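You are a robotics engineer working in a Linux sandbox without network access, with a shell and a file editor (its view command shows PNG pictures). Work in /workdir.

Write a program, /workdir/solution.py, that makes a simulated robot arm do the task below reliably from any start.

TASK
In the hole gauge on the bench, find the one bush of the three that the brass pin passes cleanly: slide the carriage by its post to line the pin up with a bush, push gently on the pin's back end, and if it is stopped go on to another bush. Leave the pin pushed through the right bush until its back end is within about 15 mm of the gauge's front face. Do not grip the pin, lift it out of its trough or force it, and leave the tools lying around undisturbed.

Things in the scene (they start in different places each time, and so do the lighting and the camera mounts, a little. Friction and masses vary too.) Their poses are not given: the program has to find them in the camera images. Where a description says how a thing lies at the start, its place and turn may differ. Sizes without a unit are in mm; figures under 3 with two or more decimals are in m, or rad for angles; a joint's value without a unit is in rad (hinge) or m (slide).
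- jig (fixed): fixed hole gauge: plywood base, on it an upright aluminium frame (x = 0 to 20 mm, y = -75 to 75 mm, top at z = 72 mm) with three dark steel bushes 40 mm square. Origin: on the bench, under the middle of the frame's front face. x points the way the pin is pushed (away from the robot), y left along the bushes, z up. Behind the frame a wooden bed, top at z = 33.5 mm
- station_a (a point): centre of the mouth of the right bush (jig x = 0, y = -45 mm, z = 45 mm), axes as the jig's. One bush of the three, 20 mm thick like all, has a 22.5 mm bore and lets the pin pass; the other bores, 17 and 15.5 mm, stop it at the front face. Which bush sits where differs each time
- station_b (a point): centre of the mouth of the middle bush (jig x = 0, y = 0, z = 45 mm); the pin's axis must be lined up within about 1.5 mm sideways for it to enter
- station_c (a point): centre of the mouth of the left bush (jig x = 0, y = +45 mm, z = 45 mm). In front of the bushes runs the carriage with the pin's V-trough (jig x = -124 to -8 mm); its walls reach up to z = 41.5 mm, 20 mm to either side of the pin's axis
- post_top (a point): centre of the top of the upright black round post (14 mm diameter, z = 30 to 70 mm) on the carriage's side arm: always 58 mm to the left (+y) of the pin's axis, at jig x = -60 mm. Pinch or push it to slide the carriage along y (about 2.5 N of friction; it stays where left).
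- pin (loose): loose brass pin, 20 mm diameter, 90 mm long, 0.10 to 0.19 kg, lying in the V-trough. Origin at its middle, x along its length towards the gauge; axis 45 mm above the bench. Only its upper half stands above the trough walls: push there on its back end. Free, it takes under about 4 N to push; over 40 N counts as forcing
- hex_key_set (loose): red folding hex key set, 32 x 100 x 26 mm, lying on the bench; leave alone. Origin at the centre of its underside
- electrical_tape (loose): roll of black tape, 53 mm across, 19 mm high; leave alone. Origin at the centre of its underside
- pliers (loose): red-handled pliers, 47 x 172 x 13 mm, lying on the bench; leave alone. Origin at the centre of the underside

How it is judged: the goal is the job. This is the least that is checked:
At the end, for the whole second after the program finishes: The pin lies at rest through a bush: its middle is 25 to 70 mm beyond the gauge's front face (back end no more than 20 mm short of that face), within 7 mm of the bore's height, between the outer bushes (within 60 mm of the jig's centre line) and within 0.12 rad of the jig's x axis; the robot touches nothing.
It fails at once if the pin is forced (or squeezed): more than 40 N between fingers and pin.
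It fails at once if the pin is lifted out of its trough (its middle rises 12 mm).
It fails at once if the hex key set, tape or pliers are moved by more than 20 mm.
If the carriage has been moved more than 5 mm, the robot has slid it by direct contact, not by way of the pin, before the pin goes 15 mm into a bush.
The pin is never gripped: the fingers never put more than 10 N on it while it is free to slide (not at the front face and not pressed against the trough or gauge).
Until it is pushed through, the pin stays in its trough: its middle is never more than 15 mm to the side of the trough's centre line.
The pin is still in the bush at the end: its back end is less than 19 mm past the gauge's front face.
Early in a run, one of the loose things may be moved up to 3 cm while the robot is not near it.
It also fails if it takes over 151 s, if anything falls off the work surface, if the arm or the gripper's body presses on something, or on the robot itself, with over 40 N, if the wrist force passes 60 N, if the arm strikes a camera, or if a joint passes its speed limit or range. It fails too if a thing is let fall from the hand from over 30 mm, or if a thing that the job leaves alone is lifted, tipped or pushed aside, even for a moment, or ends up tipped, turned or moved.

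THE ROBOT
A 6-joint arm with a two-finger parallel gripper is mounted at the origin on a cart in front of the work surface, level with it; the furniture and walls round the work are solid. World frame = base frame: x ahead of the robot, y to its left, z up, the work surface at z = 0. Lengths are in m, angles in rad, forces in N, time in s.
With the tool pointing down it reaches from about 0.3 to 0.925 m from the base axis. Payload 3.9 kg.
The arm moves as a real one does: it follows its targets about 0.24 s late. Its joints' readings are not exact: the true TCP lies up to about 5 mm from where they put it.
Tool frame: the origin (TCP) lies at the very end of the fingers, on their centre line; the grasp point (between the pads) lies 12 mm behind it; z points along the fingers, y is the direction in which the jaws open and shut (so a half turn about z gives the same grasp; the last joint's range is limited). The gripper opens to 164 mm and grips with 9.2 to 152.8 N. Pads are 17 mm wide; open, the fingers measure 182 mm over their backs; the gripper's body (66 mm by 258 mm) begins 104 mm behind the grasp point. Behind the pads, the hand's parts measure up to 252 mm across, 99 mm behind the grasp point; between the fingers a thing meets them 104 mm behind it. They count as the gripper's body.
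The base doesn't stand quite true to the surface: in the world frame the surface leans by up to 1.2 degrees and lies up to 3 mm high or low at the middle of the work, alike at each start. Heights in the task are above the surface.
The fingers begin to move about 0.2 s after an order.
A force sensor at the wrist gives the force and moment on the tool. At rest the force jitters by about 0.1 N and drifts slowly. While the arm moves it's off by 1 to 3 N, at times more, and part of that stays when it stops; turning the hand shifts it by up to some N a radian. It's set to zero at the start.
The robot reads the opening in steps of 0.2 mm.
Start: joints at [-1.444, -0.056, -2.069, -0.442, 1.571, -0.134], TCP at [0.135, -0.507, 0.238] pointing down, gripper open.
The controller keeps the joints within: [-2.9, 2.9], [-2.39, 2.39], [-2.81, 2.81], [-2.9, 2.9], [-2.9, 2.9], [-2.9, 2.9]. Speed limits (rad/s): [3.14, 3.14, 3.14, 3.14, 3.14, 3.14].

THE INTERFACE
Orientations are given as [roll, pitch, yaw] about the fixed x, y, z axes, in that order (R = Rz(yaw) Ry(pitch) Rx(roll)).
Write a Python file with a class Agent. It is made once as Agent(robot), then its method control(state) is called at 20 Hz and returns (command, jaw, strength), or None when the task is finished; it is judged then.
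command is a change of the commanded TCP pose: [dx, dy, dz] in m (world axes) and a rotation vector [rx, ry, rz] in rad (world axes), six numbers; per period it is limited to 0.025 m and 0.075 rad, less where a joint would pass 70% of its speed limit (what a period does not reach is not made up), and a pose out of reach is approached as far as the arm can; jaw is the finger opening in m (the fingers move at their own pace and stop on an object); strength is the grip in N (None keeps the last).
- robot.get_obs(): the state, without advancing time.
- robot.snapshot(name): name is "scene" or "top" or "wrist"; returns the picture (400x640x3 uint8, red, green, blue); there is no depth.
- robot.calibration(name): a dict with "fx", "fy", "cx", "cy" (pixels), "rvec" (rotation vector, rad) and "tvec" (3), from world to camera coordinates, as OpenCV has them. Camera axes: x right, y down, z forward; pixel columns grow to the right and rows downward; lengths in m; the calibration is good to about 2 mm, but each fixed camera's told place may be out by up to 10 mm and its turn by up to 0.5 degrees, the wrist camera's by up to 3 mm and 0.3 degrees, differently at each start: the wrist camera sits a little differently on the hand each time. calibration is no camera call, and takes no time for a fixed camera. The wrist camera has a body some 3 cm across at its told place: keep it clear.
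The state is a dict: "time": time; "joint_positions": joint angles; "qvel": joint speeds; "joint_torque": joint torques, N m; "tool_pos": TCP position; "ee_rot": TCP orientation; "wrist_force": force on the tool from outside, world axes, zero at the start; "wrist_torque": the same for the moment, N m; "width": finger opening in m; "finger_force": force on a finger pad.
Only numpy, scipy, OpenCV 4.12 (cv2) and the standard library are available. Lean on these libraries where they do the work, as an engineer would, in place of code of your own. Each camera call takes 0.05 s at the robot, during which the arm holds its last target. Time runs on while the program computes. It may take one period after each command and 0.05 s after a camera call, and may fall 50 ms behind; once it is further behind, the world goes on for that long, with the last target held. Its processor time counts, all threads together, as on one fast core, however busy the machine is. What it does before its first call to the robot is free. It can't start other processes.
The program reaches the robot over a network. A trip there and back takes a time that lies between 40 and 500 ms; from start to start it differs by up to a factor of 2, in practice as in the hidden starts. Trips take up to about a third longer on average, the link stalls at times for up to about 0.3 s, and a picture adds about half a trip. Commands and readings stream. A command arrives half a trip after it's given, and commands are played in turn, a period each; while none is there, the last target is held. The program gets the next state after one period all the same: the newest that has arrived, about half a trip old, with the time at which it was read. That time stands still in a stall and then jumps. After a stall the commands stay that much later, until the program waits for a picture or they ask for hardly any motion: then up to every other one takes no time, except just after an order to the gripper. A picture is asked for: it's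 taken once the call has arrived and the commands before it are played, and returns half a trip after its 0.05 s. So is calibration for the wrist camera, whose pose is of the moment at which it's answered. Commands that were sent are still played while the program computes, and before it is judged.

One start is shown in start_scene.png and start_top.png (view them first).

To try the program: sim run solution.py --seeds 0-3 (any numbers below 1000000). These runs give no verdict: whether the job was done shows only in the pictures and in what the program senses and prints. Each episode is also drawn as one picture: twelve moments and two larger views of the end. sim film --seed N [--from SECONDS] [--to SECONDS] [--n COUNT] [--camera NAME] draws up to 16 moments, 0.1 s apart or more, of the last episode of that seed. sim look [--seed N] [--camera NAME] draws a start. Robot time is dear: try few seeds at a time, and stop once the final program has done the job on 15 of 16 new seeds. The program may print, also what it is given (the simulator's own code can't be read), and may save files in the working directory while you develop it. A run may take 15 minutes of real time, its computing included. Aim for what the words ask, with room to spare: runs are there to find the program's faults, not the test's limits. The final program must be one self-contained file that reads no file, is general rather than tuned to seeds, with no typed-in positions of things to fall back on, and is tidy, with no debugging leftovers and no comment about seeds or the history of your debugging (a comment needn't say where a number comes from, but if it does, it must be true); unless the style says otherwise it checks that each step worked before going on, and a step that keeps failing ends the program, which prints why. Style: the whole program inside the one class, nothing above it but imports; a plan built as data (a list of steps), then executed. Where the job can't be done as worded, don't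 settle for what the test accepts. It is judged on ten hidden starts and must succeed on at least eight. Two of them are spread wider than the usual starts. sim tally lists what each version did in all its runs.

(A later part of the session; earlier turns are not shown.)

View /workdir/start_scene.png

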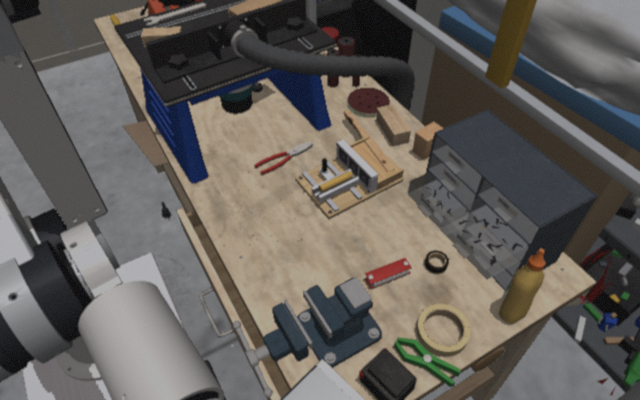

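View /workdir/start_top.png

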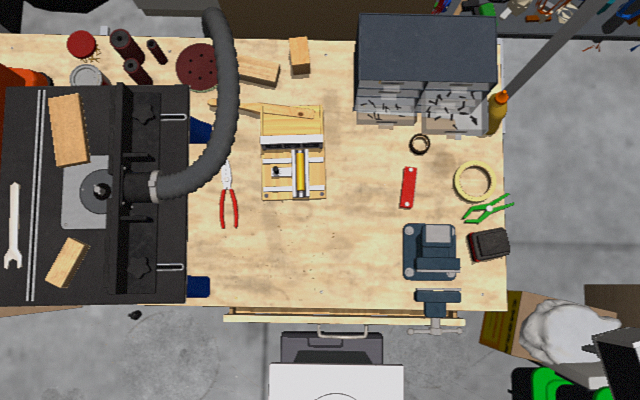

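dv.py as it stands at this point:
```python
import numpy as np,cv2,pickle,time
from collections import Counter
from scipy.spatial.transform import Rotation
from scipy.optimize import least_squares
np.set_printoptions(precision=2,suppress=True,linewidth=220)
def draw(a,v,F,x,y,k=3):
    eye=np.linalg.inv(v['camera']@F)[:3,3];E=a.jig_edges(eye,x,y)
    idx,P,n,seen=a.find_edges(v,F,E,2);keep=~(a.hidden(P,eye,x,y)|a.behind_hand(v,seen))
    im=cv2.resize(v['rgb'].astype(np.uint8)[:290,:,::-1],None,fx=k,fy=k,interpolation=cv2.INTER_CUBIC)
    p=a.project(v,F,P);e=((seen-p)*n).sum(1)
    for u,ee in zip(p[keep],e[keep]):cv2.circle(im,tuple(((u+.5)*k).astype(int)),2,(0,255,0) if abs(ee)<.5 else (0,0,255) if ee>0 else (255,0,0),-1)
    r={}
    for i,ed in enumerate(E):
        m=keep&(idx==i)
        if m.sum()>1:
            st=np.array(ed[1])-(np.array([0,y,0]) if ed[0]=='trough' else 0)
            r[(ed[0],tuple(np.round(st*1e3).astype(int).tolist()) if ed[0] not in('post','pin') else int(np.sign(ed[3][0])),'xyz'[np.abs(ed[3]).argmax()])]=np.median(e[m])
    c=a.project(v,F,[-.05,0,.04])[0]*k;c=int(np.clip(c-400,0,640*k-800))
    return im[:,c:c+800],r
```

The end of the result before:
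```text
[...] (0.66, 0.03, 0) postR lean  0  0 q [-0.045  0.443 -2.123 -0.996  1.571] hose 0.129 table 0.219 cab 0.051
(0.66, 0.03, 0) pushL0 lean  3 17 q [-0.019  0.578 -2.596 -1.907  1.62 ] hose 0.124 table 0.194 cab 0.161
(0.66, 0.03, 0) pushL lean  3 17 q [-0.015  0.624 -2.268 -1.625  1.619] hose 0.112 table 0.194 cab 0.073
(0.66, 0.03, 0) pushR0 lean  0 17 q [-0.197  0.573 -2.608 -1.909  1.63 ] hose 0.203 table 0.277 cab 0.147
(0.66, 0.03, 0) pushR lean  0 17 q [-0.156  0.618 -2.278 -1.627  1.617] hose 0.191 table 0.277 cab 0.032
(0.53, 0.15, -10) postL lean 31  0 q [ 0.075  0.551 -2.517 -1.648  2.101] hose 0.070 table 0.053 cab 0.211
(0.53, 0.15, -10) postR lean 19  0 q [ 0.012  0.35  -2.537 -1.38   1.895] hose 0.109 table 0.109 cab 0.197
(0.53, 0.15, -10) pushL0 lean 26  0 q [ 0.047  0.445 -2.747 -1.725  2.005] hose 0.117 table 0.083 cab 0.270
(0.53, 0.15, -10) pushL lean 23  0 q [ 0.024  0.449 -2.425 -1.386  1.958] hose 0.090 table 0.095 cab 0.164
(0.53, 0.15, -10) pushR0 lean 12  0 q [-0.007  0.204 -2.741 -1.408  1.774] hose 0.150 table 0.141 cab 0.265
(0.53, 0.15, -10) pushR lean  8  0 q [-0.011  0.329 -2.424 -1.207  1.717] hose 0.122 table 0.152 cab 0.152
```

```bash
cd /workdir; python3 - <<'E'
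s=open('vis.txt').read()
s=s.replace('''                    z += side * self.BUSH_HALF
                    edges.append(("bush", (0, centre - self.BUSH_HALF, z),
                                  (0, centre + self.BUSH_HALF, z), side * ez, "dark"))
''','''                    edges.append(("bush", (0, centre, z - self.BUSH_HALF),
                                  (0, y, z - self.BUSH_HALF), -ez, "dark"))
''')
s=s.replace('pin_y - 0.023, 0), (self.TROUGH[1]','pin_y - 0.023, 0.0185),\n             (self.TROUGH[1]')
open('vis.txt','w').write(s)
E
cat > main.txt <<'E'

    # The hand and how it works (m, N, s).
    PERIOD = 0.05
    JAW_WIDE, JAW_POST, JAW_PUSH, GRIP = 0.164, 0.050, 0.0, 15.0
    HOVER_Z, PINCH_Z, PUSH_Z = 0.092, 0.050, 0.0475
    LINED_UP = 0.0004           # sideways error accepted between pin and bush
    END_GAP = 0.008             # where the pin's back end is left, short of the front face
    STOP_FORCE, BUMP_FORCE = 6.5, 20.0
    TIME_LIMIT = 146.0

    class StepFailed(Exception):
        """A step's check did not pass."""

    def __init__(self, robot):
        self.robot = robot
        self.state = self.position = self.rotation = None   # newest state; commanded TCP pose
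        self.jaw, self.strength = self.JAW_WIDE, self.GRIP
        self.lens = self.mount = None       # wrist camera: calibration; tool-to-camera transform
        self.jig = None                     # jig-to-world transform
        self.pin_x = self.pin_y = None      # the pin's middle in the jig's frame
        self.entered = None                 # the bush that has let the pin in
        self.commands = self.execute(self.make_plan())

    def control(self, state):
        self.state = state
        command = next(self.commands, None)
        return None if command is None else (command, self.jaw, self.strength)

    # ------------------------------------------------------------------ plan

    def make_plan(self):
        """The steps, as (action, arguments, condition for doing it, tries)."""
        def always():
            return True

        def searching():
            return self.entered is None

        plan = [(self.calibrate_camera, (), always, 3),
                (self.find_gauge, (), always, 3),
                (self.survey_gauge, (), always, 3)]
        for bush in self.STATIONS:
            plan += [(self.pinch_post, (bush,), searching, 3),
                     (self.line_up, (bush,), searching, 4),
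                     (self.release_post, (), searching, 2),
                     (self.get_behind_pin, (), searching, 2),
                     (self.try_bush, (bush,), searching, 2)]
        plan += [(self.push_home, (), always, 2)]
        return plan

    def execute(self, plan):
        """Do the steps in turn; one that fails all its tries ends the program."""
        self.adopt_reading()
        for action, arguments, condition, tries in plan:
            if not condition():
                continue
            name = " ".join((action.__name__, *arguments))
            for attempt in range(1, tries + 1):
                try:
                    yield from action(*arguments)
                    break
                except self.StepFailed as reason:
                    self.report(f"{name}, try {attempt} of {tries}: {reason}")
                    if attempt == tries or self.state["time"] > self.TIME_LIMIT:
                        self.report(f"giving up at {name}: {reason}")
                        yield from self.withdraw()
                        return
        self.report(f"done: the pin is through the {self.entered} bush")

    def report(self, text):
        print(f"[{self.state['time']:5.1f} s] {text}")

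    def require(self, passed, reason):
        if not passed:
            raise self.StepFailed(reason)

    # ------------------------------------------------------------------ steps

    def calibrate_camera(self):
        """Correct the wrist camera's told place so that it sees the fingertips where they are."""
        yield from self.wait(0.1)
        self.lens = self.robot.calibration("wrist")
        view = self.wrist_view(None)
        shift, fitting = self.fit_mount(view)
        self.require(fitting >= 20 and np.linalg.norm(shift) < 0.008,
                     "the fingertips are not where the wrist camera should see them")
        self.mount = view["camera"] @ view["tool"] @ self.pose(Rotation.identity(), shift)

    def find_gauge(self):
        """Find the gauge roughly, anywhere within reach in front of the robot."""
        yield from self.wait(0.1)
        view = self.make_view(self.robot.snapshot("top"), self.robot.calibration("top"))
        contrast, self.jig = self.match_jig(view, (0.6, 0, 0), 0.3,
                                            np.radians(np.arange(-36, 37, 3)), 0.003)
        self.require(contrast > 0.05, "no gauge in the top picture")

    def survey_gauge(self):
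        """Look at the whole gauge with the wrist camera."""
        spot = self.apply(self.jig, (-0.07, 0.03, 0.16))
        if np.linalg.norm(spot - self.position) > 0.2:
            yield from self.swing(np.append(spot[:2], self.position[2]), self.attitude(spot))
        yield from self.go(spot, self.attitude(spot))
        view = self.wrist_view(self.mount)
        yaws = self.jig_yaw() + np.radians(np.arange(-5, 5.1, 1.25))
        _, jig = self.match_jig(view, self.jig[:3, 3] * (1, 1, 0), 0.04, yaws, 0.0012)
        contrast, pin_x, pin_y = self.match_pin(view, jig)
        self.require(contrast > 0.08, "no pin in the trough")
        self.accept_fit(self.fit_jig(view, jig, pin_x, pin_y, (0.01, 0.01, 0.005, 0.015, 0.015, 0.05)))

    def pinch_post(self, bush):
        """Take the post between the pads, with the jaws opening along the pin."""
        self.jaw = self.JAW_POST
        yield from self.rise()
        leftmost = max(self.pin_y, self.STATIONS[bush]) + self.POST_OFFSET
        rotation = self.attitude(self.apply(self.jig, (self.POST_X, leftmost, 0)), upright=True)

        def at_post(height):
            """The TCP position that has the pads on the post's axis."""
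            pads = self.apply(self.jig, (self.POST_X, self.pin_y + self.POST_OFFSET, height + 0.010))
            return pads + rotation.apply((0, 0, 0.010))

        yield from self.go(at_post(self.HOVER_Z), rotation)
        self.look()
        yield from self.go(at_post(self.PINCH_Z), rotation, speed=0.06)
        yield from self.set_jaw(0.0)
        self.require(abs(self.state["width"] - 2 * self.POST_RADIUS) < 0.004,
                     f"the fingers closed to {self.state['width'] * 1000:.1f} mm, not on the post")

    def line_up(self, bush):
        """Slide the carriage until the camera shows the pin in line with the bush."""
        for _ in range(2):
            distance = self.STATIONS[bush] - self.pin_y
            yield from self.move(self.position + distance * self.jig[:3, 1], self.rotation, speed=0.04)
            yield from self.settle()
            self.pin_y += distance
            self.look()
            error = self.pin_y - self.STATIONS[bush]
            if abs(error) < self.LINED_UP:
                break
        self.require(abs(error) < self.LINED_UP, f"the pin is {error * 1000:+.1f} mm out of line")

    def release_post(self):
        yield from self.set_jaw(self.JAW_POST)
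        self.require(self.state["width"] > self.JAW_POST - 0.005, "the fingers did not open")
        yield from self.rise()

    def get_behind_pin(self):
        """Lower the fingertips into the trough, a little behind the pin."""
        yield from self.rise()

        def behind(height):
            x = self.pin_x - self.PIN_HALF - self.finger_reach() - 0.007
            return self.apply(self.jig, (x, self.pin_y, height))

        rotation = self.attitude(behind(0))
        yield from self.move(behind(self.HOVER_Z), rotation)
        yield from self.settle()
        self.look()
        yield from self.set_jaw(self.JAW_PUSH)
        yield from self.go(behind(self.PUSH_Z), rotation, speed=0.05)

    def try_bush(self, bush):
        """Bring the pin up to the bush, then feel slowly whether it goes in."""
        at_face = -2 * self.PIN_HALF - self.finger_reach()
        self.force_zero = yield from self.mean_force()
        stopped = yield from self.push(at_face - 0.003, 0.012, 0.006, self.rotation)
        if not stopped:
            stopped = yield from self.push(at_face + 0.006, 0.004, 0.0012, self.rotation)
        travel = self.tip_in_jig()[0] - at_face
        self.pin_x = max(self.pin_x, travel - self.PIN_HALF)
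        if not stopped:
            self.entered = bush
            self.report(f"the {bush} bush lets the pin in")
            return
        yield from self.back_off()
        self.require(travel > -0.005, f"the pin stuck {-travel * 1000:.0f} mm short of the gauge")
        self.pin_x = -self.PIN_HALF
        self.report(f"the {bush} bush stops the pin")

    def push_home(self):
        """Push the pin on through the bush, lift the hand clear and look at the result."""
        self.require(self.entered is not None, "all three bushes stopped the pin")
        end = -self.END_GAP - self.finger_reach()
        rotation = self.attitude(self.apply(self.jig, (end, self.pin_y, 0)))
        stopped = yield from self.push(end, 0.012, 0.006, rotation)
        self.pin_x = self.tip_in_jig()[0] + self.finger_reach() + self.PIN_HALF
        yield from self.back_off()
        self.require(not stopped, "the pin jammed in the bush")
        yield from self.withdraw()
        self.jaw = self.JAW_WIDE
        yield from self.go(self.apply(self.jig, (-0.06, self.pin_y + 0.02, 0.11)), self.rotation)
        self.look()

    # ------------------------------------------------------------------ motion

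    def reading(self):
        return self.state["tool_pos"].copy(), Rotation.from_euler("xyz", self.state["ee_rot"])

    def adopt_reading(self):
        self.position, self.rotation = self.reading()

    def jig_yaw(self):
        return np.arctan2(self.jig[1, 0], self.jig[0, 0])

    def tip_in_jig(self):
        return self.apply(np.linalg.inv(self.jig), self.state["tool_pos"])

    def finger_reach(self):
        return self.JAW_PUSH / 2 + self.FINGER_THICKNESS

    def attitude(self, spot, upright=False):
        """The hand's rotation for working at a spot: jaws opening along the pin, camera on the
        right. It leans towards the clear middle of the bench, away from the furniture on the
        left and at the back, and outwards near the robot, where the elbow would fold too far."""
        right = max(0.0, np.arctan2(spot[1] - 0.06, 0.33))
        back = 0.0 if upright else np.interp(spot[0], (0.30, 0.46, 0.56, 0.70), (-0.35, 0, 0, 0.35))
        return (Rotation.from_euler("ZXY", (self.jig_yaw(), right, -back))
                * Rotation.from_euler("xyz", (np.pi, 0, -np.pi / 2)))

    def step_to(self, position, rotation):
        """The command that takes the commanded pose to this one."""
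        command = np.append(position - self.position, (rotation * self.rotation.inv()).as_rotvec())
        self.position, self.rotation = position, rotation
        return command

    def wait(self, seconds):
        for _ in range(round(seconds / self.PERIOD)):
            yield np.zeros(6)

    def follow(self, path, rotation, seconds):
        """Run smoothly along path(0..1) while turning to a rotation; stop at a bump."""
        start, turn = self.rotation, (rotation * self.rotation.inv()).as_rotvec()
        seconds = max(seconds, np.linalg.norm(turn) / 0.5, 0.25)
        force = self.state["wrist_force"].copy()
        for t in np.linspace(0, 1, int(seconds / self.PERIOD) + 2)[1:]:
            share = t * t * (3 - 2 * t)
            yield self.step_to(path(share), Rotation.from_rotvec(share * turn) * start)
            if np.linalg.norm(self.state["wrist_force"] - force) > max(self.BUMP_FORCE, 0):
                yield self.step_to(*self.reading())
                raise self.StepFailed("the hand bumped into something")

    def move(self, position, rotation, speed=0.1):
        start = self.position
        yield from self.follow(lambda share: start + share * (position - start), rotation,
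                               np.linalg.norm(position - start) / speed)

    def swing(self, position, rotation):
        """Travel in an arc round the robot's base."""
        start, end = (np.array([np.hypot(*p[:2]), np.arctan2(p[1], p[0]), p[2]])
                      for p in (self.position, position))

        def path(share):
            radius, angle, height = start + share * (end - start)
            return np.array([radius * np.cos(angle), radius * np.sin(angle), height])

        yield from self.follow(path, rotation, np.linalg.norm(position - self.position) / 0.22)

    def settle(self):
        """Wait until the arm reports the commanded pose or has come to rest elsewhere.
        Returns whether it is at the commanded pose."""
        start = resting_since = self.state["time"]
        while True:
            position, rotation = self.reading()
            now, speed = self.state["time"], np.abs(self.state["qvel"]).max()
            if (np.linalg.norm(position - self.position) < 0.0003 and speed < 0.02
                    and (rotation * self.rotation.inv()).magnitude() < 0.002):
                return True
            if speed > 0.02:
                resting_since = now
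            if (now - start > 1.5 and now - resting_since > 0.6) or now - start > 4:
                return False
            yield np.zeros(6)

    def go(self, position, rotation, speed=0.1):
        """Move, and make sure of having arrived."""
        force = self.state["wrist_force"].copy()
        for _ in range(2):
            yield from self.move(position, rotation, speed)
            arrived = yield from self.settle()
            self.require(np.linalg.norm(self.state["wrist_force"] - force) < 8,
                         "the hand is pressing on something")
            if arrived:
                return
            self.adopt_reading()
        self.require(np.linalg.norm(self.position - position) < 0.002, "the arm cannot reach the pose")

    def rise(self):
        """Lift the fingertips above the gauge."""
        height = self.apply(np.linalg.inv(self.jig), self.position)[2]
        if height < self.HOVER_Z - 0.005:
            yield from self.move(self.position + (0, 0, self.HOVER_Z - height), self.rotation)

    def back_off(self):
        yield from self.move(self.state["tool_pos"] - 0.005 * self.jig[:3, 0], self.rotation, speed=0.03)

    def withdraw(self):
        """Let go of whatever is held and lift the hand clear."""
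        if self.jig is None:
            return
        if self.jaw < self.state["width"] - 0.005:
            yield from self.set_jaw(self.JAW_POST)
        with suppress(self.StepFailed):
            yield from self.rise()

    def set_jaw(self, opening):
        """Order a finger opening and wait until the fingers are there or have stopped."""
        self.jaw = opening
        start = moved = self.state["time"]
        width = first_width = self.state["width"]
        while abs(self.state["width"] - opening) > 0.002:
            now = self.state["time"]
            if abs(self.state["width"] - width) > 0.0005:
                width, moved = self.state["width"], now
            if now - moved > 0.3 and (abs(width - first_width) > 0.003 or now - start > 2):
                return
            yield np.zeros(6)

    def mean_force(self):
        forces = []
        for _ in range(4):
            yield np.zeros(6)
            forces.append(self.state["wrist_force"])
        return np.mean(forces, axis=0)

    def push(self, end_x, speed, lead, rotation):
        """Advance the fingertips along the pin's axis to jig x = end_x. The commanded pose is
        never more than `lead` ahead of the newest reading, which bounds the force however
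        late the readings come. Returns whether the pin was stopped."""
        axis, start, start_rotation = self.jig[:3, 0], self.position, self.rotation
        turn = (rotation * start_rotation.inv()).as_rotvec()
        length, sent = end_x - self.apply(np.linalg.inv(self.jig), start)[0], 0.0
        deadline = self.state["time"] + 3 + 2 * length / lead
        while (done := (self.state["tool_pos"] - start) @ axis) < length - 0.0006:
            if (self.force_zero - self.state["wrist_force"]) @ axis > self.STOP_FORCE:
                return True
            if self.state["time"] > deadline:
                return True
            sent = max(sent, min(sent + speed * self.PERIOD, done + lead, length))
            yield self.step_to(start + sent * axis,
                               Rotation.from_rotvec(turn * sent / length) * start_rotation)
        return False

    # ------------------------------------------------------------------ looking

    def wrist_view(self, mount):
        """A wrist picture from the arm at rest; without a mount, with the camera as told."""
        image = self.robot.snapshot("wrist")
        self.state = self.robot.get_obs()
        position, rotation = self.reading()
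        tool = self.pose(rotation, position)
        view = self.make_view(image, self.lens, None if mount is None else mount @ np.linalg.inv(tool))
        return {**view, "tool": tool, "width": self.state["width"]}

    def look(self):
        """Measure the gauge and the pin afresh, starting from what is known of them."""
        view = self.wrist_view(self.mount)
        self.accept_fit(self.fit_jig(view, self.jig, self.pin_x, self.pin_y,
                                     (0.002, 0.002, 0.001, 0.003, 0.003, 0.003)))

    def accept_fit(self, fit):
        jig, pin_x, pin_y, fitting = fit
        self.require(fitting["frame"] + fitting["bush"] >= 60 and fitting["trough"] >= 30,
                     f"the wrist picture does not fit the gauge ({dict(fitting)})")
        self.jig, self.pin_x, self.pin_y = jig, pin_x, pin_y

E
cat > head.txt <<'E'
from collections import Counter
from contextlib import suppress

import cv2
import numpy as np
from scipy.optimize import least_squares
from scipy.spatial.transform import Rotation


class Agent:
    """Finds, by feel, the bush of a hole gauge that passes the pin, and pushes the pin through."""

E
cat head.txt const.txt main.txt vis.txt > solution.py
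cat > wrap.txt <<'E'


import pickle,time as _t
Base=Agent
class Agent(Base):
    def __init__(s,robot):
        s.log={'st':[],'views':[],'tag':None};s.n=0
        super().__init__(robot)
    def control(s,state):
        r=super().control(state)
        s.log['st'].append((state,s.position.copy(),None if s.jig is None else s.jig.copy(),s.jaw))
        if r is None:
            s.log['end']=s.robot.snapshot('scene')
            name='d/run_%d.pkl'%_t.time_ns();pickle.dump(s.log,open(name,'wb'));print(name)
        return r
    def fit_mount(s,v):
        r=super().fit_mount(v);s.log['mount']={k:x for k,x in v.items() if k!='warmth'};print('   mount',(r[0]*1e3).round(1),r[1],np.linalg.inv(v['camera']@v['tool'])[:3,3].round(4));return r
    def fit_jig(s,v,*a):
        r=super().fit_jig(v,*a);F=r[0]
        s.log['views'].append(({**{k:x for k,x in v.items() if k!='warmth'},'rgb':v['rgb'].astype(np.uint8)},a,r))
        print('   %.1f fit'%s.state['time'],(F[:3,3]*1e3).round(1),Rotation.from_matrix(F[:3,:3]).as_euler('xyz',degrees=True).round(2),'pin %.1f %.2f'%(r[1]*1e3,r[2]*1e3),[r[3][k] for k in('frame','bush','rail','trough','post','pin')],'F',s.state['wrist_force'].round(1),'w %.1f q3 %.2f'%(s.state['width']*1e3,s.state['joint_positions'][2]))
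        return r
E
cat > t3.py <<'E'
import re
s=open('solution.py').read()+open('wrap.txt').read()
s=s.replace('''    def fit_mount(s,v):''','''    def get_behind_pin(s):
        s.n+=1;s.JAW_PUSH=0.0 if s.n%2 else 0.012;s.strength=15. if s.n%2 else 9.2
        yield from super().get_behind_pin()
    def fit_mount(s,v):''')
open('dev.py','w').write(s)
E
python3 t3.py; sim run dev.py --seeds 2
```

```text
seed 2: ran (35.39 s, 0.37 s of it while the program computed)
  peaks (forces smoothed over 0.04 s; joint_speed as a share of its limit): {'wrist_N': 37.02, 'joint_speed': 0.24}
  printed:
       mount [-3.1  0.6 -2.1] 30 [ 0.0745  0.0159 -0.2332]
       8.8 fit [595.1 106.2  -1. ] [-0.27  0.07 -9.9 ] pin -66.0 -6.50 [134, 98, 75, 116, 14, 16] F [-0.1 -0.2  0.2] w 164.0 q3 -2.22
       11.3 fit [ 5.955e+02  1.065e+02 -1.000e-01] [-0.25  0.06 -9.88] pin -66.1 -6.88 [91, 129, 60, 85, 12, 15] F [ 0.2 -0.6 -0. ] w 50.0 q3 -2.30
       17.3 fit [5.957e+02 1.065e+02 2.000e-01] [-0.18  0.05 -9.89] pin -65.9 -45.55 [50, 87, 51, 119, 0, 11] F [ -0.8   2.9 -17.5] w 13.7 q3 -2.36
       19.7 fit [5.957e+02 1.066e+02 2.000e-01] [-0.12  0.03 -9.88] pin -65.9 -45.09 [50, 85, 51, 121, 0, 11] F [ -5.1  -1.5 -24.3] w 13.7 q3 -2.36
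       23.4 fit [595.6 105.6  -1. ] [-0.07  0.02 -9.9 ] pin -65.8 -44.56 [50, 46, 18, 96, 0, 6] F [0.1 0.1 0.2] w 50.0 q3 -2.47
    [ 31.7 s] the right bush stops the pin
    [ 32.1 s] pinch_post middle, try 1 of 3: the hand bumped into something
    [ 32.4 s] pinch_post middle, try 2 of 3: the hand bumped into something
    [ 33.4 s] pinch_post middle, try 3 of 3: the hand bumped into something
    [ 33.4 s] giving up at pinch_post middle: the hand bumped into something
    d/run_1799218593947720904.pkl
seed 2 drawn, picture: /workdir/pics/film_3_2.png
1 run
```

```bash
cd /workdir; cat > tr.py <<'E'
import sys,pickle,glob,numpy as np
np.set_printoptions(precision=2,suppress=True,linewidth=200,floatmode='fixed')
f=sys.argv[1] if sys.argv[1]!='-' else sorted(glob.glob('d/run_*'))[-1]
L=pickle.load(open(f,'rb'));a,b,k=float(sys.argv[2]),float(sys.argv[3]),int(sys.argv[4])
J=[j for s,p,j,w in L['st'] if s['time']<=b][-1];I=np.linalg.inv(J)
for s,p,j,w in [x for x in L['st'] if a<=x[0]['time']<=b][::k]:
    print('%.2f'%s['time'],'cmd',(I[:3,:3]@p+I[:3,3])*1e3,'pos',(I[:3,:3]@s['tool_pos']+I[:3,3])*1e3,'F',I[:3,:3]@s['wrist_force'],'w %.1f ff %.1f'%(s['width']*1e3,s['finger_force']))
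E
python3 tr.py - 12.5 21.5 4; echo; python3 tr.py - 26 33.5 2
```

View /workdir/pics/film_3_2.png

```text
12.53 cmd [-60.14  54.24  50.05] pos [-60.39  54.58  52.66] F [ 0.04 -0.43 -0.56] w 50.0 ff 0.0
12.72 cmd [-60.14  54.24  50.05] pos [-60.18  54.49  50.82] F [-0.00 -0.36  0.14] w 50.0 ff 0.0
12.93 cmd [-60.14  54.24  50.05] pos [-60.11  54.33  50.27] F [-0.24 -0.64  0.03] w 50.0 ff 0.0
13.14 cmd [-60.14  54.24  50.05] pos [-60.11  54.26  50.12] F [-0.06 -0.37  0.07] w 50.0 ff 0.0
13.29 cmd [-60.14  54.24  50.05] pos [-60.12  54.24  50.08] F [-0.05 -0.26  0.24] w 50.0 ff 0.0
13.54 cmd [-60.14  54.24  50.05] pos [-60.13  54.25  50.06] F [-0.27 -0.38  0.14] w 45.0 ff 0.0
13.73 cmd [-60.14  54.24  50.05] pos [-60.13  54.24  50.06] F [-0.03 -0.18  0.33] w 17.9 ff 0.0
13.93 cmd [-60.14  54.24  50.05] pos [-60.63  54.63  49.97] F [-5.43 -2.79  5.97] w 13.7 ff 15.0
14.14 cmd [-60.14  53.97  50.05] pos [-60.61  54.63  49.99] F [-5.57 -2.52  6.34] w 13.7 ff 15.0
14.29 cmd [-60.14  48.29  50.07] pos [-60.62  54.64  49.99] F [-5.57 -2.86  5.98] w 13.7 ff 15.0
14.54 cmd [-60.14  38.03  50.09] pos [-60.63  54.63  49.97] F [-5.82 -2.64  6.14] w 13.7 ff 15.0
14.74 cmd [-60.13  26.86  50.12] pos [-60.63  54.26  50.00] F [-5.00  2.83  5.87] w 13.7 ff 15.0
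14.93 cmd [-60.13  18.44  50.14] pos [-60.64  49.19  49.93] F [-5.31  3.02  4.74] w 13.7 ff 15.0
15.14 cmd [-60.13  16.12  50.14] pos [-60.61  39.68  49.82] F [-4.41  2.88  4.23] w 13.7 ff 15.0
15.32 cmd [-60.13  16.12  50.14] pos [-60.58  30.31  49.74] F [-3.75  3.09  2.73] w 13.7 ff 15.0
15.54 cmd [-60.13  16.12  50.14] pos [-60.55  20.74  49.67] F [-2.95  2.17 -1.64] w 13.7 ff 15.0
15.74 cmd [-60.13  16.12  50.14] pos [-60.54  17.01  49.64] F [-2.14  2.34 -4.55] w 13.7 ff 15.0
15.94 cmd [-60.13  16.12  50.14] pos [-60.55  16.14  49.64] F [-1.85  2.67 -7.05] w 13.7 ff 15.0
16.12 cmd [-60.13  16.12  50.14] pos [-60.52  15.96  49.67] F [-1.72  2.48 -8.86] w 13.7 ff 15.0
16.33 cmd [-60.13  16.12  50.14] pos [-60.53  15.89  49.67] F [ -1.87   2.74 -11.12] w 13.7 ff 15.0
16.54 cmd [-60.13  16.12  50.14] pos [-60.52  15.89  49.70] F [ -1.82   2.50 -12.95] w 13.7 ff 15.0
17.38 cmd [-60.13  16.26  50.14] pos [-60.53  15.85  49.73] F [ -1.38   2.67 -17.56] w 13.7 ff 15.0
17.57 cmd [-60.13  16.67  50.14] pos [-60.51  15.84  49.74] F [ -1.20   2.40 -18.45] w 13.7 ff 15.0
17.77 cmd [-60.13  16.67  50.14] pos [-60.54  15.86  49.72] F [ -1.04   2.45 -18.72] w 13.7 ff 15.0
17.95 cmd [-60.13  16.67  50.14] pos [-60.52  15.85  49.73] F [ -1.76   2.21 -18.88] w 13.7 ff 15.0
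18.17 cmd [-60.13  16.67  50.14] pos [-60.51  15.85  49.75] F [ -3.11   1.87 -20.22] w 13.7 ff 15.0
18.38 cmd [-60.13  16.67  50.14] pos [-60.50  15.88  49.77] F [ -3.42  -1.31 -21.31] w 13.7 ff 15.0
18.57 cmd [-60.13  16.67  50.14] pos [-60.50  15.98  49.78] F [ -3.18  -2.15 -22.46] w 13.7 ff 15.0
18.77 cmd [-60.13  16.67  50.14] pos [-60.50  16.16  49.81] F [ -3.19  -2.10 -25.52] w 13.7 ff 15.0
18.94 cmd [-60.13  16.67  50.14] pos [-60.49  16.28  49.82] F [ -4.82  -2.15 -24.22] w 13.7 ff 15.0
19.18 cmd [-60.13  16.67  50.14] pos [-60.50  16.31  49.80] F [ -5.04  -2.13 -24.17] w 13.7 ff 15.0
19.91 cmd [-60.13  16.67  50.14] pos [-60.47  16.31  49.81] F [ -4.68  -2.32 -24.45] w 13.7 ff 15.0
20.12 cmd [-60.13  16.67  50.14] pos [-60.48  16.32  49.82] F [ -4.71  -2.15 -24.13] w 13.7 ff 15.0
20.32 cmd [-60.13  16.67  50.14] pos [-57.05  18.61  53.25] F [1.03 0.41 1.80] w 21.9 ff 0.0
20.52 cmd [-60.13  16.67  50.14] pos [-56.04  18.88  54.08] F [-0.07 -0.47 -0.19] w 47.6 ff 0.0
20.68 cmd [-60.14  16.63  67.60] pos [-56.03  18.89  54.07] F [-0.00 -0.32 -0.30] w 49.8 ff 0.0
20.90 cmd [-60.16  16.58  90.56] pos [-56.05  18.88  54.04] F [-0.09 -0.64 -0.02] w 50.0 ff 0.0
21.12 cmd [-64.62  12.45  92.00] pos [-58.12  18.13  55.18] F [-0.29 -0.27 -0.76] w 50.0 ff 0.0
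21.30 cmd [-80.65  -2.36  92.00] pos [-59.03  17.44  68.13] F [-0.31  0.41 -0.83] w 50.0 ff 0.0

26.02 cmd [-126.77  -44.56   47.50] pos [-126.78  -44.53   48.60] F [ 0.15 -0.28  0.34] w 0.4 ff 0.0
26.10 cmd [-126.77  -44.56   47.50] pos [-126.73  -44.54   48.12] F [ 0.14 -0.34  0.13] w 0.4 ff 0.0
26.20 cmd [-126.77  -44.56   47.50] pos [-126.70  -44.55   47.85] F [ 0.16 -0.44  0.13] w 0.4 ff 0.0
26.31 cmd [-126.77  -44.56   47.50] pos [-126.73  -44.55   47.67] F [ 0.02 -0.60  0.11] w 0.4 ff 0.0
26.41 cmd [-126.77  -44.56   47.50] pos [-126.73  -44.56   47.60] F [-0.04 -0.47  0.16] w 0.4 ff 0.0
26.52 cmd [-125.57  -44.56   47.50] pos [-126.74  -44.57   47.55] F [ 0.03 -0.39 -0.15] w 0.4 ff 0.0
26.61 cmd [-124.37  -44.56   47.50] pos [-126.75  -44.58   47.53] F [ 0.17 -0.32  0.06] w 0.4 ff 0.0
26.69 cmd [-123.17  -44.56   47.50] pos [-126.76  -44.58   47.51] F [ 0.08 -0.47  0.16] w 0.4 ff 0.0
26.81 cmd [-121.97  -44.56   47.50] pos [-126.76  -44.57   47.49] F [-0.21 -0.62  0.16] w 0.4 ff 0.0
26.90 cmd [-120.77  -44.56   47.50] pos [-126.77  -44.57   47.48] F [-0.01 -0.54  0.10] w 0.4 ff 0.0
27.01 cmd [-120.77  -44.56   47.50] pos [-126.87  -44.67   47.18] F [-0.57 -0.39 -0.41] w 0.4 ff 0.0
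27.11 cmd [-120.00  -44.56   47.50] pos [-126.00  -44.67   47.22] F [-0.17 -0.46 -0.19] w 0.4 ff 0.0
27.21 cmd [-118.80  -44.56   47.50] pos [-124.79  -44.65   47.32] F [ 0.10 -0.30 -0.15] w 0.4 ff 0.0
27.31 cmd [-117.60  -44.56   47.50] pos [-123.56  -44.61   47.39] F [-0.29 -0.19  0.23] w 0.4 ff 0.0
27.40 cmd [-116.45  -44.56   47.50] pos [-122.45  -44.60   47.44] F [-0.24 -0.34  0.18] w 0.4 ff 0.0
27.52 cmd [-115.49  -44.56   47.50] pos [-121.49  -44.60   47.47] F [ 0.00 -0.26 -0.07] w 0.4 ff 0.0
27.61 cmd [-114.86  -44.56   47.50] pos [-120.86  -44.59   47.47] F [-0.29 -0.56  0.04] w 0.4 ff 0.0
27.72 cmd [-114.01  -44.56   47.50] pos [-119.97  -44.58   47.44] F [-0.68  0.01  0.65] w 0.4 ff 0.3
27.81 cmd [-112.99  -44.56   47.50] pos [-118.99  -44.60   47.45] F [-0.53 -0.56  0.21] w 0.4 ff 0.3
27.88 cmd [-112.15  -44.56   47.50] pos [-118.15  -44.58   47.47] F [-0.83 -0.47  0.29] w 0.4 ff 0.3
28.01 cmd [-110.95  -44.56   47.50] pos [-116.80  -44.59   47.48] F [-0.29 -0.03  0.05] w 0.4 ff 0.3
28.12 cmd [-109.85  -44.56   47.50] pos [-115.85  -44.59   47.48] F [-0.59 -0.19  0.01] w 0.4 ff 0.3
28.21 cmd [-109.07  -44.56   47.50] pos [-115.07  -44.58   47.49] F [-0.56 -0.27  0.24] w 0.4 ff 0.3
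28.32 cmd [-108.06  -44.56   47.50] pos [-114.06  -44.59   47.51] F [-0.65 -0.31  0.15] w 0.4 ff 0.3
28.36 cmd [-107.69  -44.56   47.50] pos [-113.69  -44.59   47.50] F [-0.70 -0.23  0.18] w 0.4 ff 0.3
28.52 cmd [-106.49  -44.56   47.50] pos [-112.19  -44.58   47.50] F [-0.32 -0.29  0.08] w 0.4 ff 0.3
28.57 cmd [-105.59  -44.56   47.50] pos [-111.59  -44.58   47.49] F [-0.51 -0.40  0.27] w 0.4 ff 0.3
28.72 cmd [-104.39  -44.56   47.50] pos [-110.27  -44.59   47.50] F [-0.07 -0.50  0.13] w 0.4 ff 0.3
28.81 cmd [-103.56  -44.56   47.50] pos [-109.56  -44.58   47.50] F [-0.17 -0.23  0.61] w 0.4 ff 0.3
28.91 cmd [-102.70  -44.56   47.50] pos [-108.70  -44.59   47.49] F [-0.78  0.00  0.52] w 0.4 ff 0.3
29.01 cmd [-102.00  -44.56   47.50] pos [-107.73  -44.59   47.50] F [-0.53 -0.13  0.33] w 0.4 ff 0.3
29.07 cmd [-102.00  -44.56   47.50] pos [-107.07  -44.58   47.49] F [-0.54 -0.35  0.35] w 0.4 ff 0.3
29.21 cmd [-102.00  -44.56   47.50] pos [-105.70  -44.58   47.51] F [-0.72 -0.55  0.53] w 0.4 ff 0.3
29.32 cmd [-102.00  -44.56   47.50] pos [-104.63  -44.60   47.50] F [-0.77 -0.35  0.27] w 0.4 ff 0.3
29.42 cmd [-102.00  -44.56   47.50] pos [-103.72  -44.59   47.50] F [-0.84 -0.30  0.55] w 0.4 ff 0.3
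29.52 cmd [-102.00  -44.56   47.50] pos [-102.93  -44.59   47.51] F [-0.85 -0.24  0.54] w 0.4 ff 0.3
29.62 cmd [-101.80  -44.56   47.50] pos [-102.46  -44.59   47.49] F [-0.67 -0.21  0.49] w 0.4 ff 0.3
29.72 cmd [-101.40  -44.56   47.50] pos [-102.20  -44.59   47.51] F [-1.09 -0.07  0.66] w 0.4 ff 0.4
29.78 cmd [-101.00  -44.56   47.50] pos [-102.11  -44.59   47.50] F [-0.95 -0.13  0.68] w 0.4 ff 0.4
29.92 cmd [-100.85  -44.56   47.50] pos [-102.05  -44.60   47.49] F [-1.03 -0.28  0.55] w 0.4 ff 0.4
30.02 cmd [-100.82  -44.56   47.50] pos [-102.02  -44.60   47.50] F [-1.34 -0.38  0.86] w 0.4 ff 0.4
30.12 cmd [-100.70  -44.56   47.50] pos [-101.90  -44.59   47.51] F [-1.03 -0.27  0.68] w 0.4 ff 0.4
30.22 cmd [-100.49  -44.56   47.50] pos [-101.69  -44.59   47.49] F [-1.09 -0.07  0.76] w 0.4 ff 0.4
30.31 cmd [-100.24  -44.56   47.50] pos [-101.44  -44.60   47.49] F [-0.87 -0.45  0.75] w 0.4 ff 0.4
30.42 cmd [-99.95 -44.56  47.50] pos [-101.15  -44.59   47.49] F [-0.94 -0.06  0.77] w 0.4 ff 0.4
30.49 cmd [-99.79 -44.56  47.50] pos [-100.99  -44.60   47.50] F [-0.96 -0.34  0.73] w 0.4 ff 0.4
30.61 cmd [-99.63 -44.56  47.50] pos [-100.83  -44.61   47.49] F [-0.99 -0.10  0.70] w 0.4 ff 0.4
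30.63 cmd [-99.59 -44.56  47.50] pos [-100.79  -44.61   47.50] F [-1.30 -0.25  0.70] w 0.4 ff 0.4
30.63 cmd [-99.59 -44.56  47.50] pos [-100.79  -44.61   47.50] F [-1.30 -0.25  0.70] w 0.4 ff 0.4
30.92 cmd [-99.39 -44.56  47.50] pos [-100.19  -44.60   47.49] F [-0.77 -0.31  0.62] w 0.4 ff 0.4
31.02 cmd [-98.99 -44.56  47.50] pos [-100.01  -44.59   47.51] F [-0.71 -0.32  0.74] w 0.4 ff 0.4
31.11 cmd [-98.77 -44.56  47.50] pos [-99.97 -44.59  47.48] F [-1.43 -0.31  1.43] w 0.4 ff 0.8
31.21 cmd [-98.72 -44.56  47.50] pos [-99.92 -44.58  47.44] F [-2.97 -0.58  2.56] w 0.4 ff 1.4
31.32 cmd [-98.69 -44.56  47.50] pos [-99.89 -44.57  47.41] F [-4.26 -0.95  3.83] w 0.4 ff 2.2
31.41 cmd [-99.12 -44.56  47.49] pos [-99.85 -44.55  47.37] F [-6.68 -1.00  5.88] w 0.4 ff 3.4
31.47 cmd [-101.76  -44.56   47.44] pos [-99.80 -44.53  47.34] F [-8.30 -1.31  7.88] w 0.4 ff 4.5
31.58 cmd [-104.39  -44.55   47.38] pos [-99.74 -44.52  47.26] F [-12.56  -2.37  12.21] w 0.4 ff 6.6
31.71 cmd [-104.85  -44.56   48.90] pos [-99.70 -44.50  47.24] F [-14.91  -2.92  14.96] w 0.4 ff 8.0
31.82 cmd [-104.85  -44.57   58.94] pos [-99.71 -44.50  47.22] F [-15.65  -2.94  15.74] w 0.4 ff 8.4
31.91 cmd [-104.85  -44.58   73.39] pos [-99.73 -44.50  47.19] F [-15.91  -2.79  15.68] w 0.4 ff 8.4
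32.02 cmd [-100.02  -44.55   47.34] pos [-100.02  -44.55   47.34] F [-0.74  0.23  0.92] w 0.4 ff 0.4
32.11 cmd [-100.02  -44.56   52.97] pos [-101.20  -44.74   47.24] F [ 0.20 -0.51 -0.42] w 0.4 ff 0.0
32.21 cmd [-100.02  -44.57   65.96] pos [-102.56  -44.95   48.12] F [-0.13 -0.14 -0.81] w 0.4 ff 0.0
32.31 cmd [-100.03  -44.59   80.42] pos [-104.23  -45.07   51.94] F [-0.19 -0.02 -1.06] w 4.6 ff 0.0
32.42 cmd [-107.89  -44.95   58.81] pos [-107.89  -44.95   58.81] F [-24.77  -0.79   1.90] w 18.9 ff 11.9
32.48 cmd [-107.89  -44.96   65.39] pos [-110.31  -44.65   59.02] F [-30.99  -0.68   1.01] w 24.1 ff 15.1
32.61 cmd [-107.90  -44.97   78.94] pos [-110.36  -44.63   57.70] F [-29.75  -1.20  -0.02] w 24.1 ff 14.9
32.67 cmd [-107.90  -44.98   90.16] pos [-110.14  -44.60   59.08] F [-30.21  -1.03  -1.00] w 23.7 ff 15.0
32.80 cmd [-107.36  -44.29   92.01] pos [-109.16  -44.37   69.09] F [-29.95  -0.85   2.89] w 23.7 ff 15.0
32.90 cmd [-103.48  -39.30   92.05] pos [-108.34  -44.10   75.04] F [-29.87  -0.33   6.32] w 24.3 ff 15.2
32.98 cmd [-96.79 -30.68  92.13] pos [-109.96  -44.28   74.20] F [-30.26  -0.65   4.29] w 27.1 ff 15.2
33.11 cmd [-88.42 -19.90  92.22] pos [-113.02  -44.67   77.09] F [-29.07  -1.24   4.15] w 35.4 ff 14.5
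33.21 cmd [-79.48  -8.40  92.32] pos [-113.11  -44.71   85.03] F [-27.07  -1.69  10.26] w 46.4 ff 14.6
33.31 cmd [-109.69  -44.28   94.40] pos [-109.69  -44.28   94.40] F [-3.61 -0.55  2.10] w 49.4 ff 2.1
```

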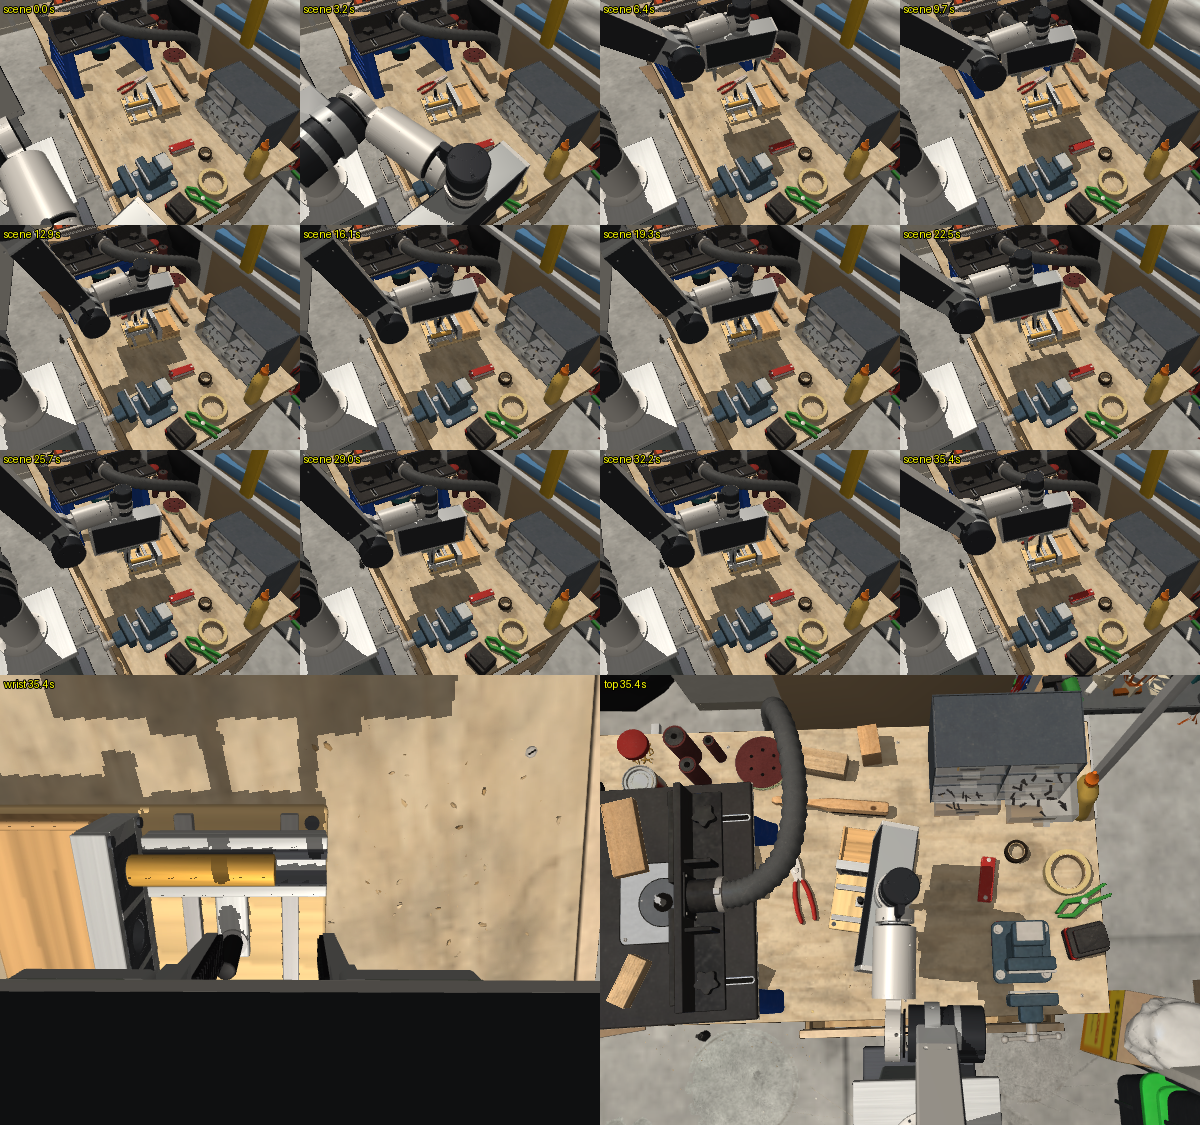

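```bash
cd /workdir; for s in $(seq 1 30); do sim look --seed $s --camera wrist; done | sed 's/picture: //' > d/wl.txt; cat > t4.py <<'E'
from dv import *
import glob,solution
a=solution.Agent(None)
v=pickle.load(open(sorted(glob.glob('d/run_*'))[0],'rb'))['mount'];print(v['K'])
S=[];ims=[]
for f in open('d/wl.txt').read().split():
    im=cv2.imread(f)[...,::-1].copy();w={**a.make_view(im,{'fx':1,'fy':1,'cx':0,'cy':0},v['camera']),'K':v['K'],'tool':v['tool'],'width':v['width']}
    s,n=a.fit_mount(w);print(s*1e3,n);S.append(s*1e3);ims.append(np.hstack([im[210:280,90:170],im[210:280,410:490]]))
print(np.mean(S,0),np.std(S,0))
cv2.imwrite('m.png',cv2.resize(np.vstack([np.hstack(ims[i:i+5]) for i in range(0,30,5)])[...,::-1],None,fx=2,fy=2))
E
python3 t4.py
```

View /workdir/m.png

```text
[[415.24   0.   318.73]
 [  0.   415.24 197.99]
 [  0.     0.     1.  ]]
[-2.4  -2.15 -3.17] 29
[-3.05  0.56 -2.12] 30
[-0.95 -0.21 -4.13] 30
[-0.47 -0.01 -0.64] 30
[ 1.39  0.71 -1.55] 29
[-1.32  0.74 -5.01] 30
[-1.42 -0.62 -3.64] 30
[-1.64 -0.9  -3.31] 30
[-0.74  1.22 -3.18] 30
[-2.58 -2.06 -1.27] 29
[-3.28  1.28 -1.52] 30
[-0.09 -0.54 -4.9 ] 30
[-0.83  1.7  -3.79] 30
[-2.34  0.36 -2.91] 29
[-1.03 -3.   -4.48] 30
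[-2.72 -0.49 -3.98] 30
[ 0.84 -0.41 -4.76] 30
[-2.7   0.31 -4.65] 30
[-1.22 -1.78 -2.53] 30
[-1.13 -0.03 -3.68] 29
[ 0.02  0.41 -3.47] 30
[-1.8   0.52 -1.78] 30
[-1.95  0.37 -5.13] 30
[ 1.51 -2.49 -2.22] 29
[-2.1  -2.15 -3.05] 30
[-3.29 -0.99 -3.59] 30
[-0.5   2.12 -1.59] 30
[ 0.86 -1.18 -1.69] 30
[-2.61  0.28 -4.19] 30
[-2.25 -0.28 -1.6 ] 30
[-1.33 -0.29 -3.12] [1.32 1.24 1.26]
```

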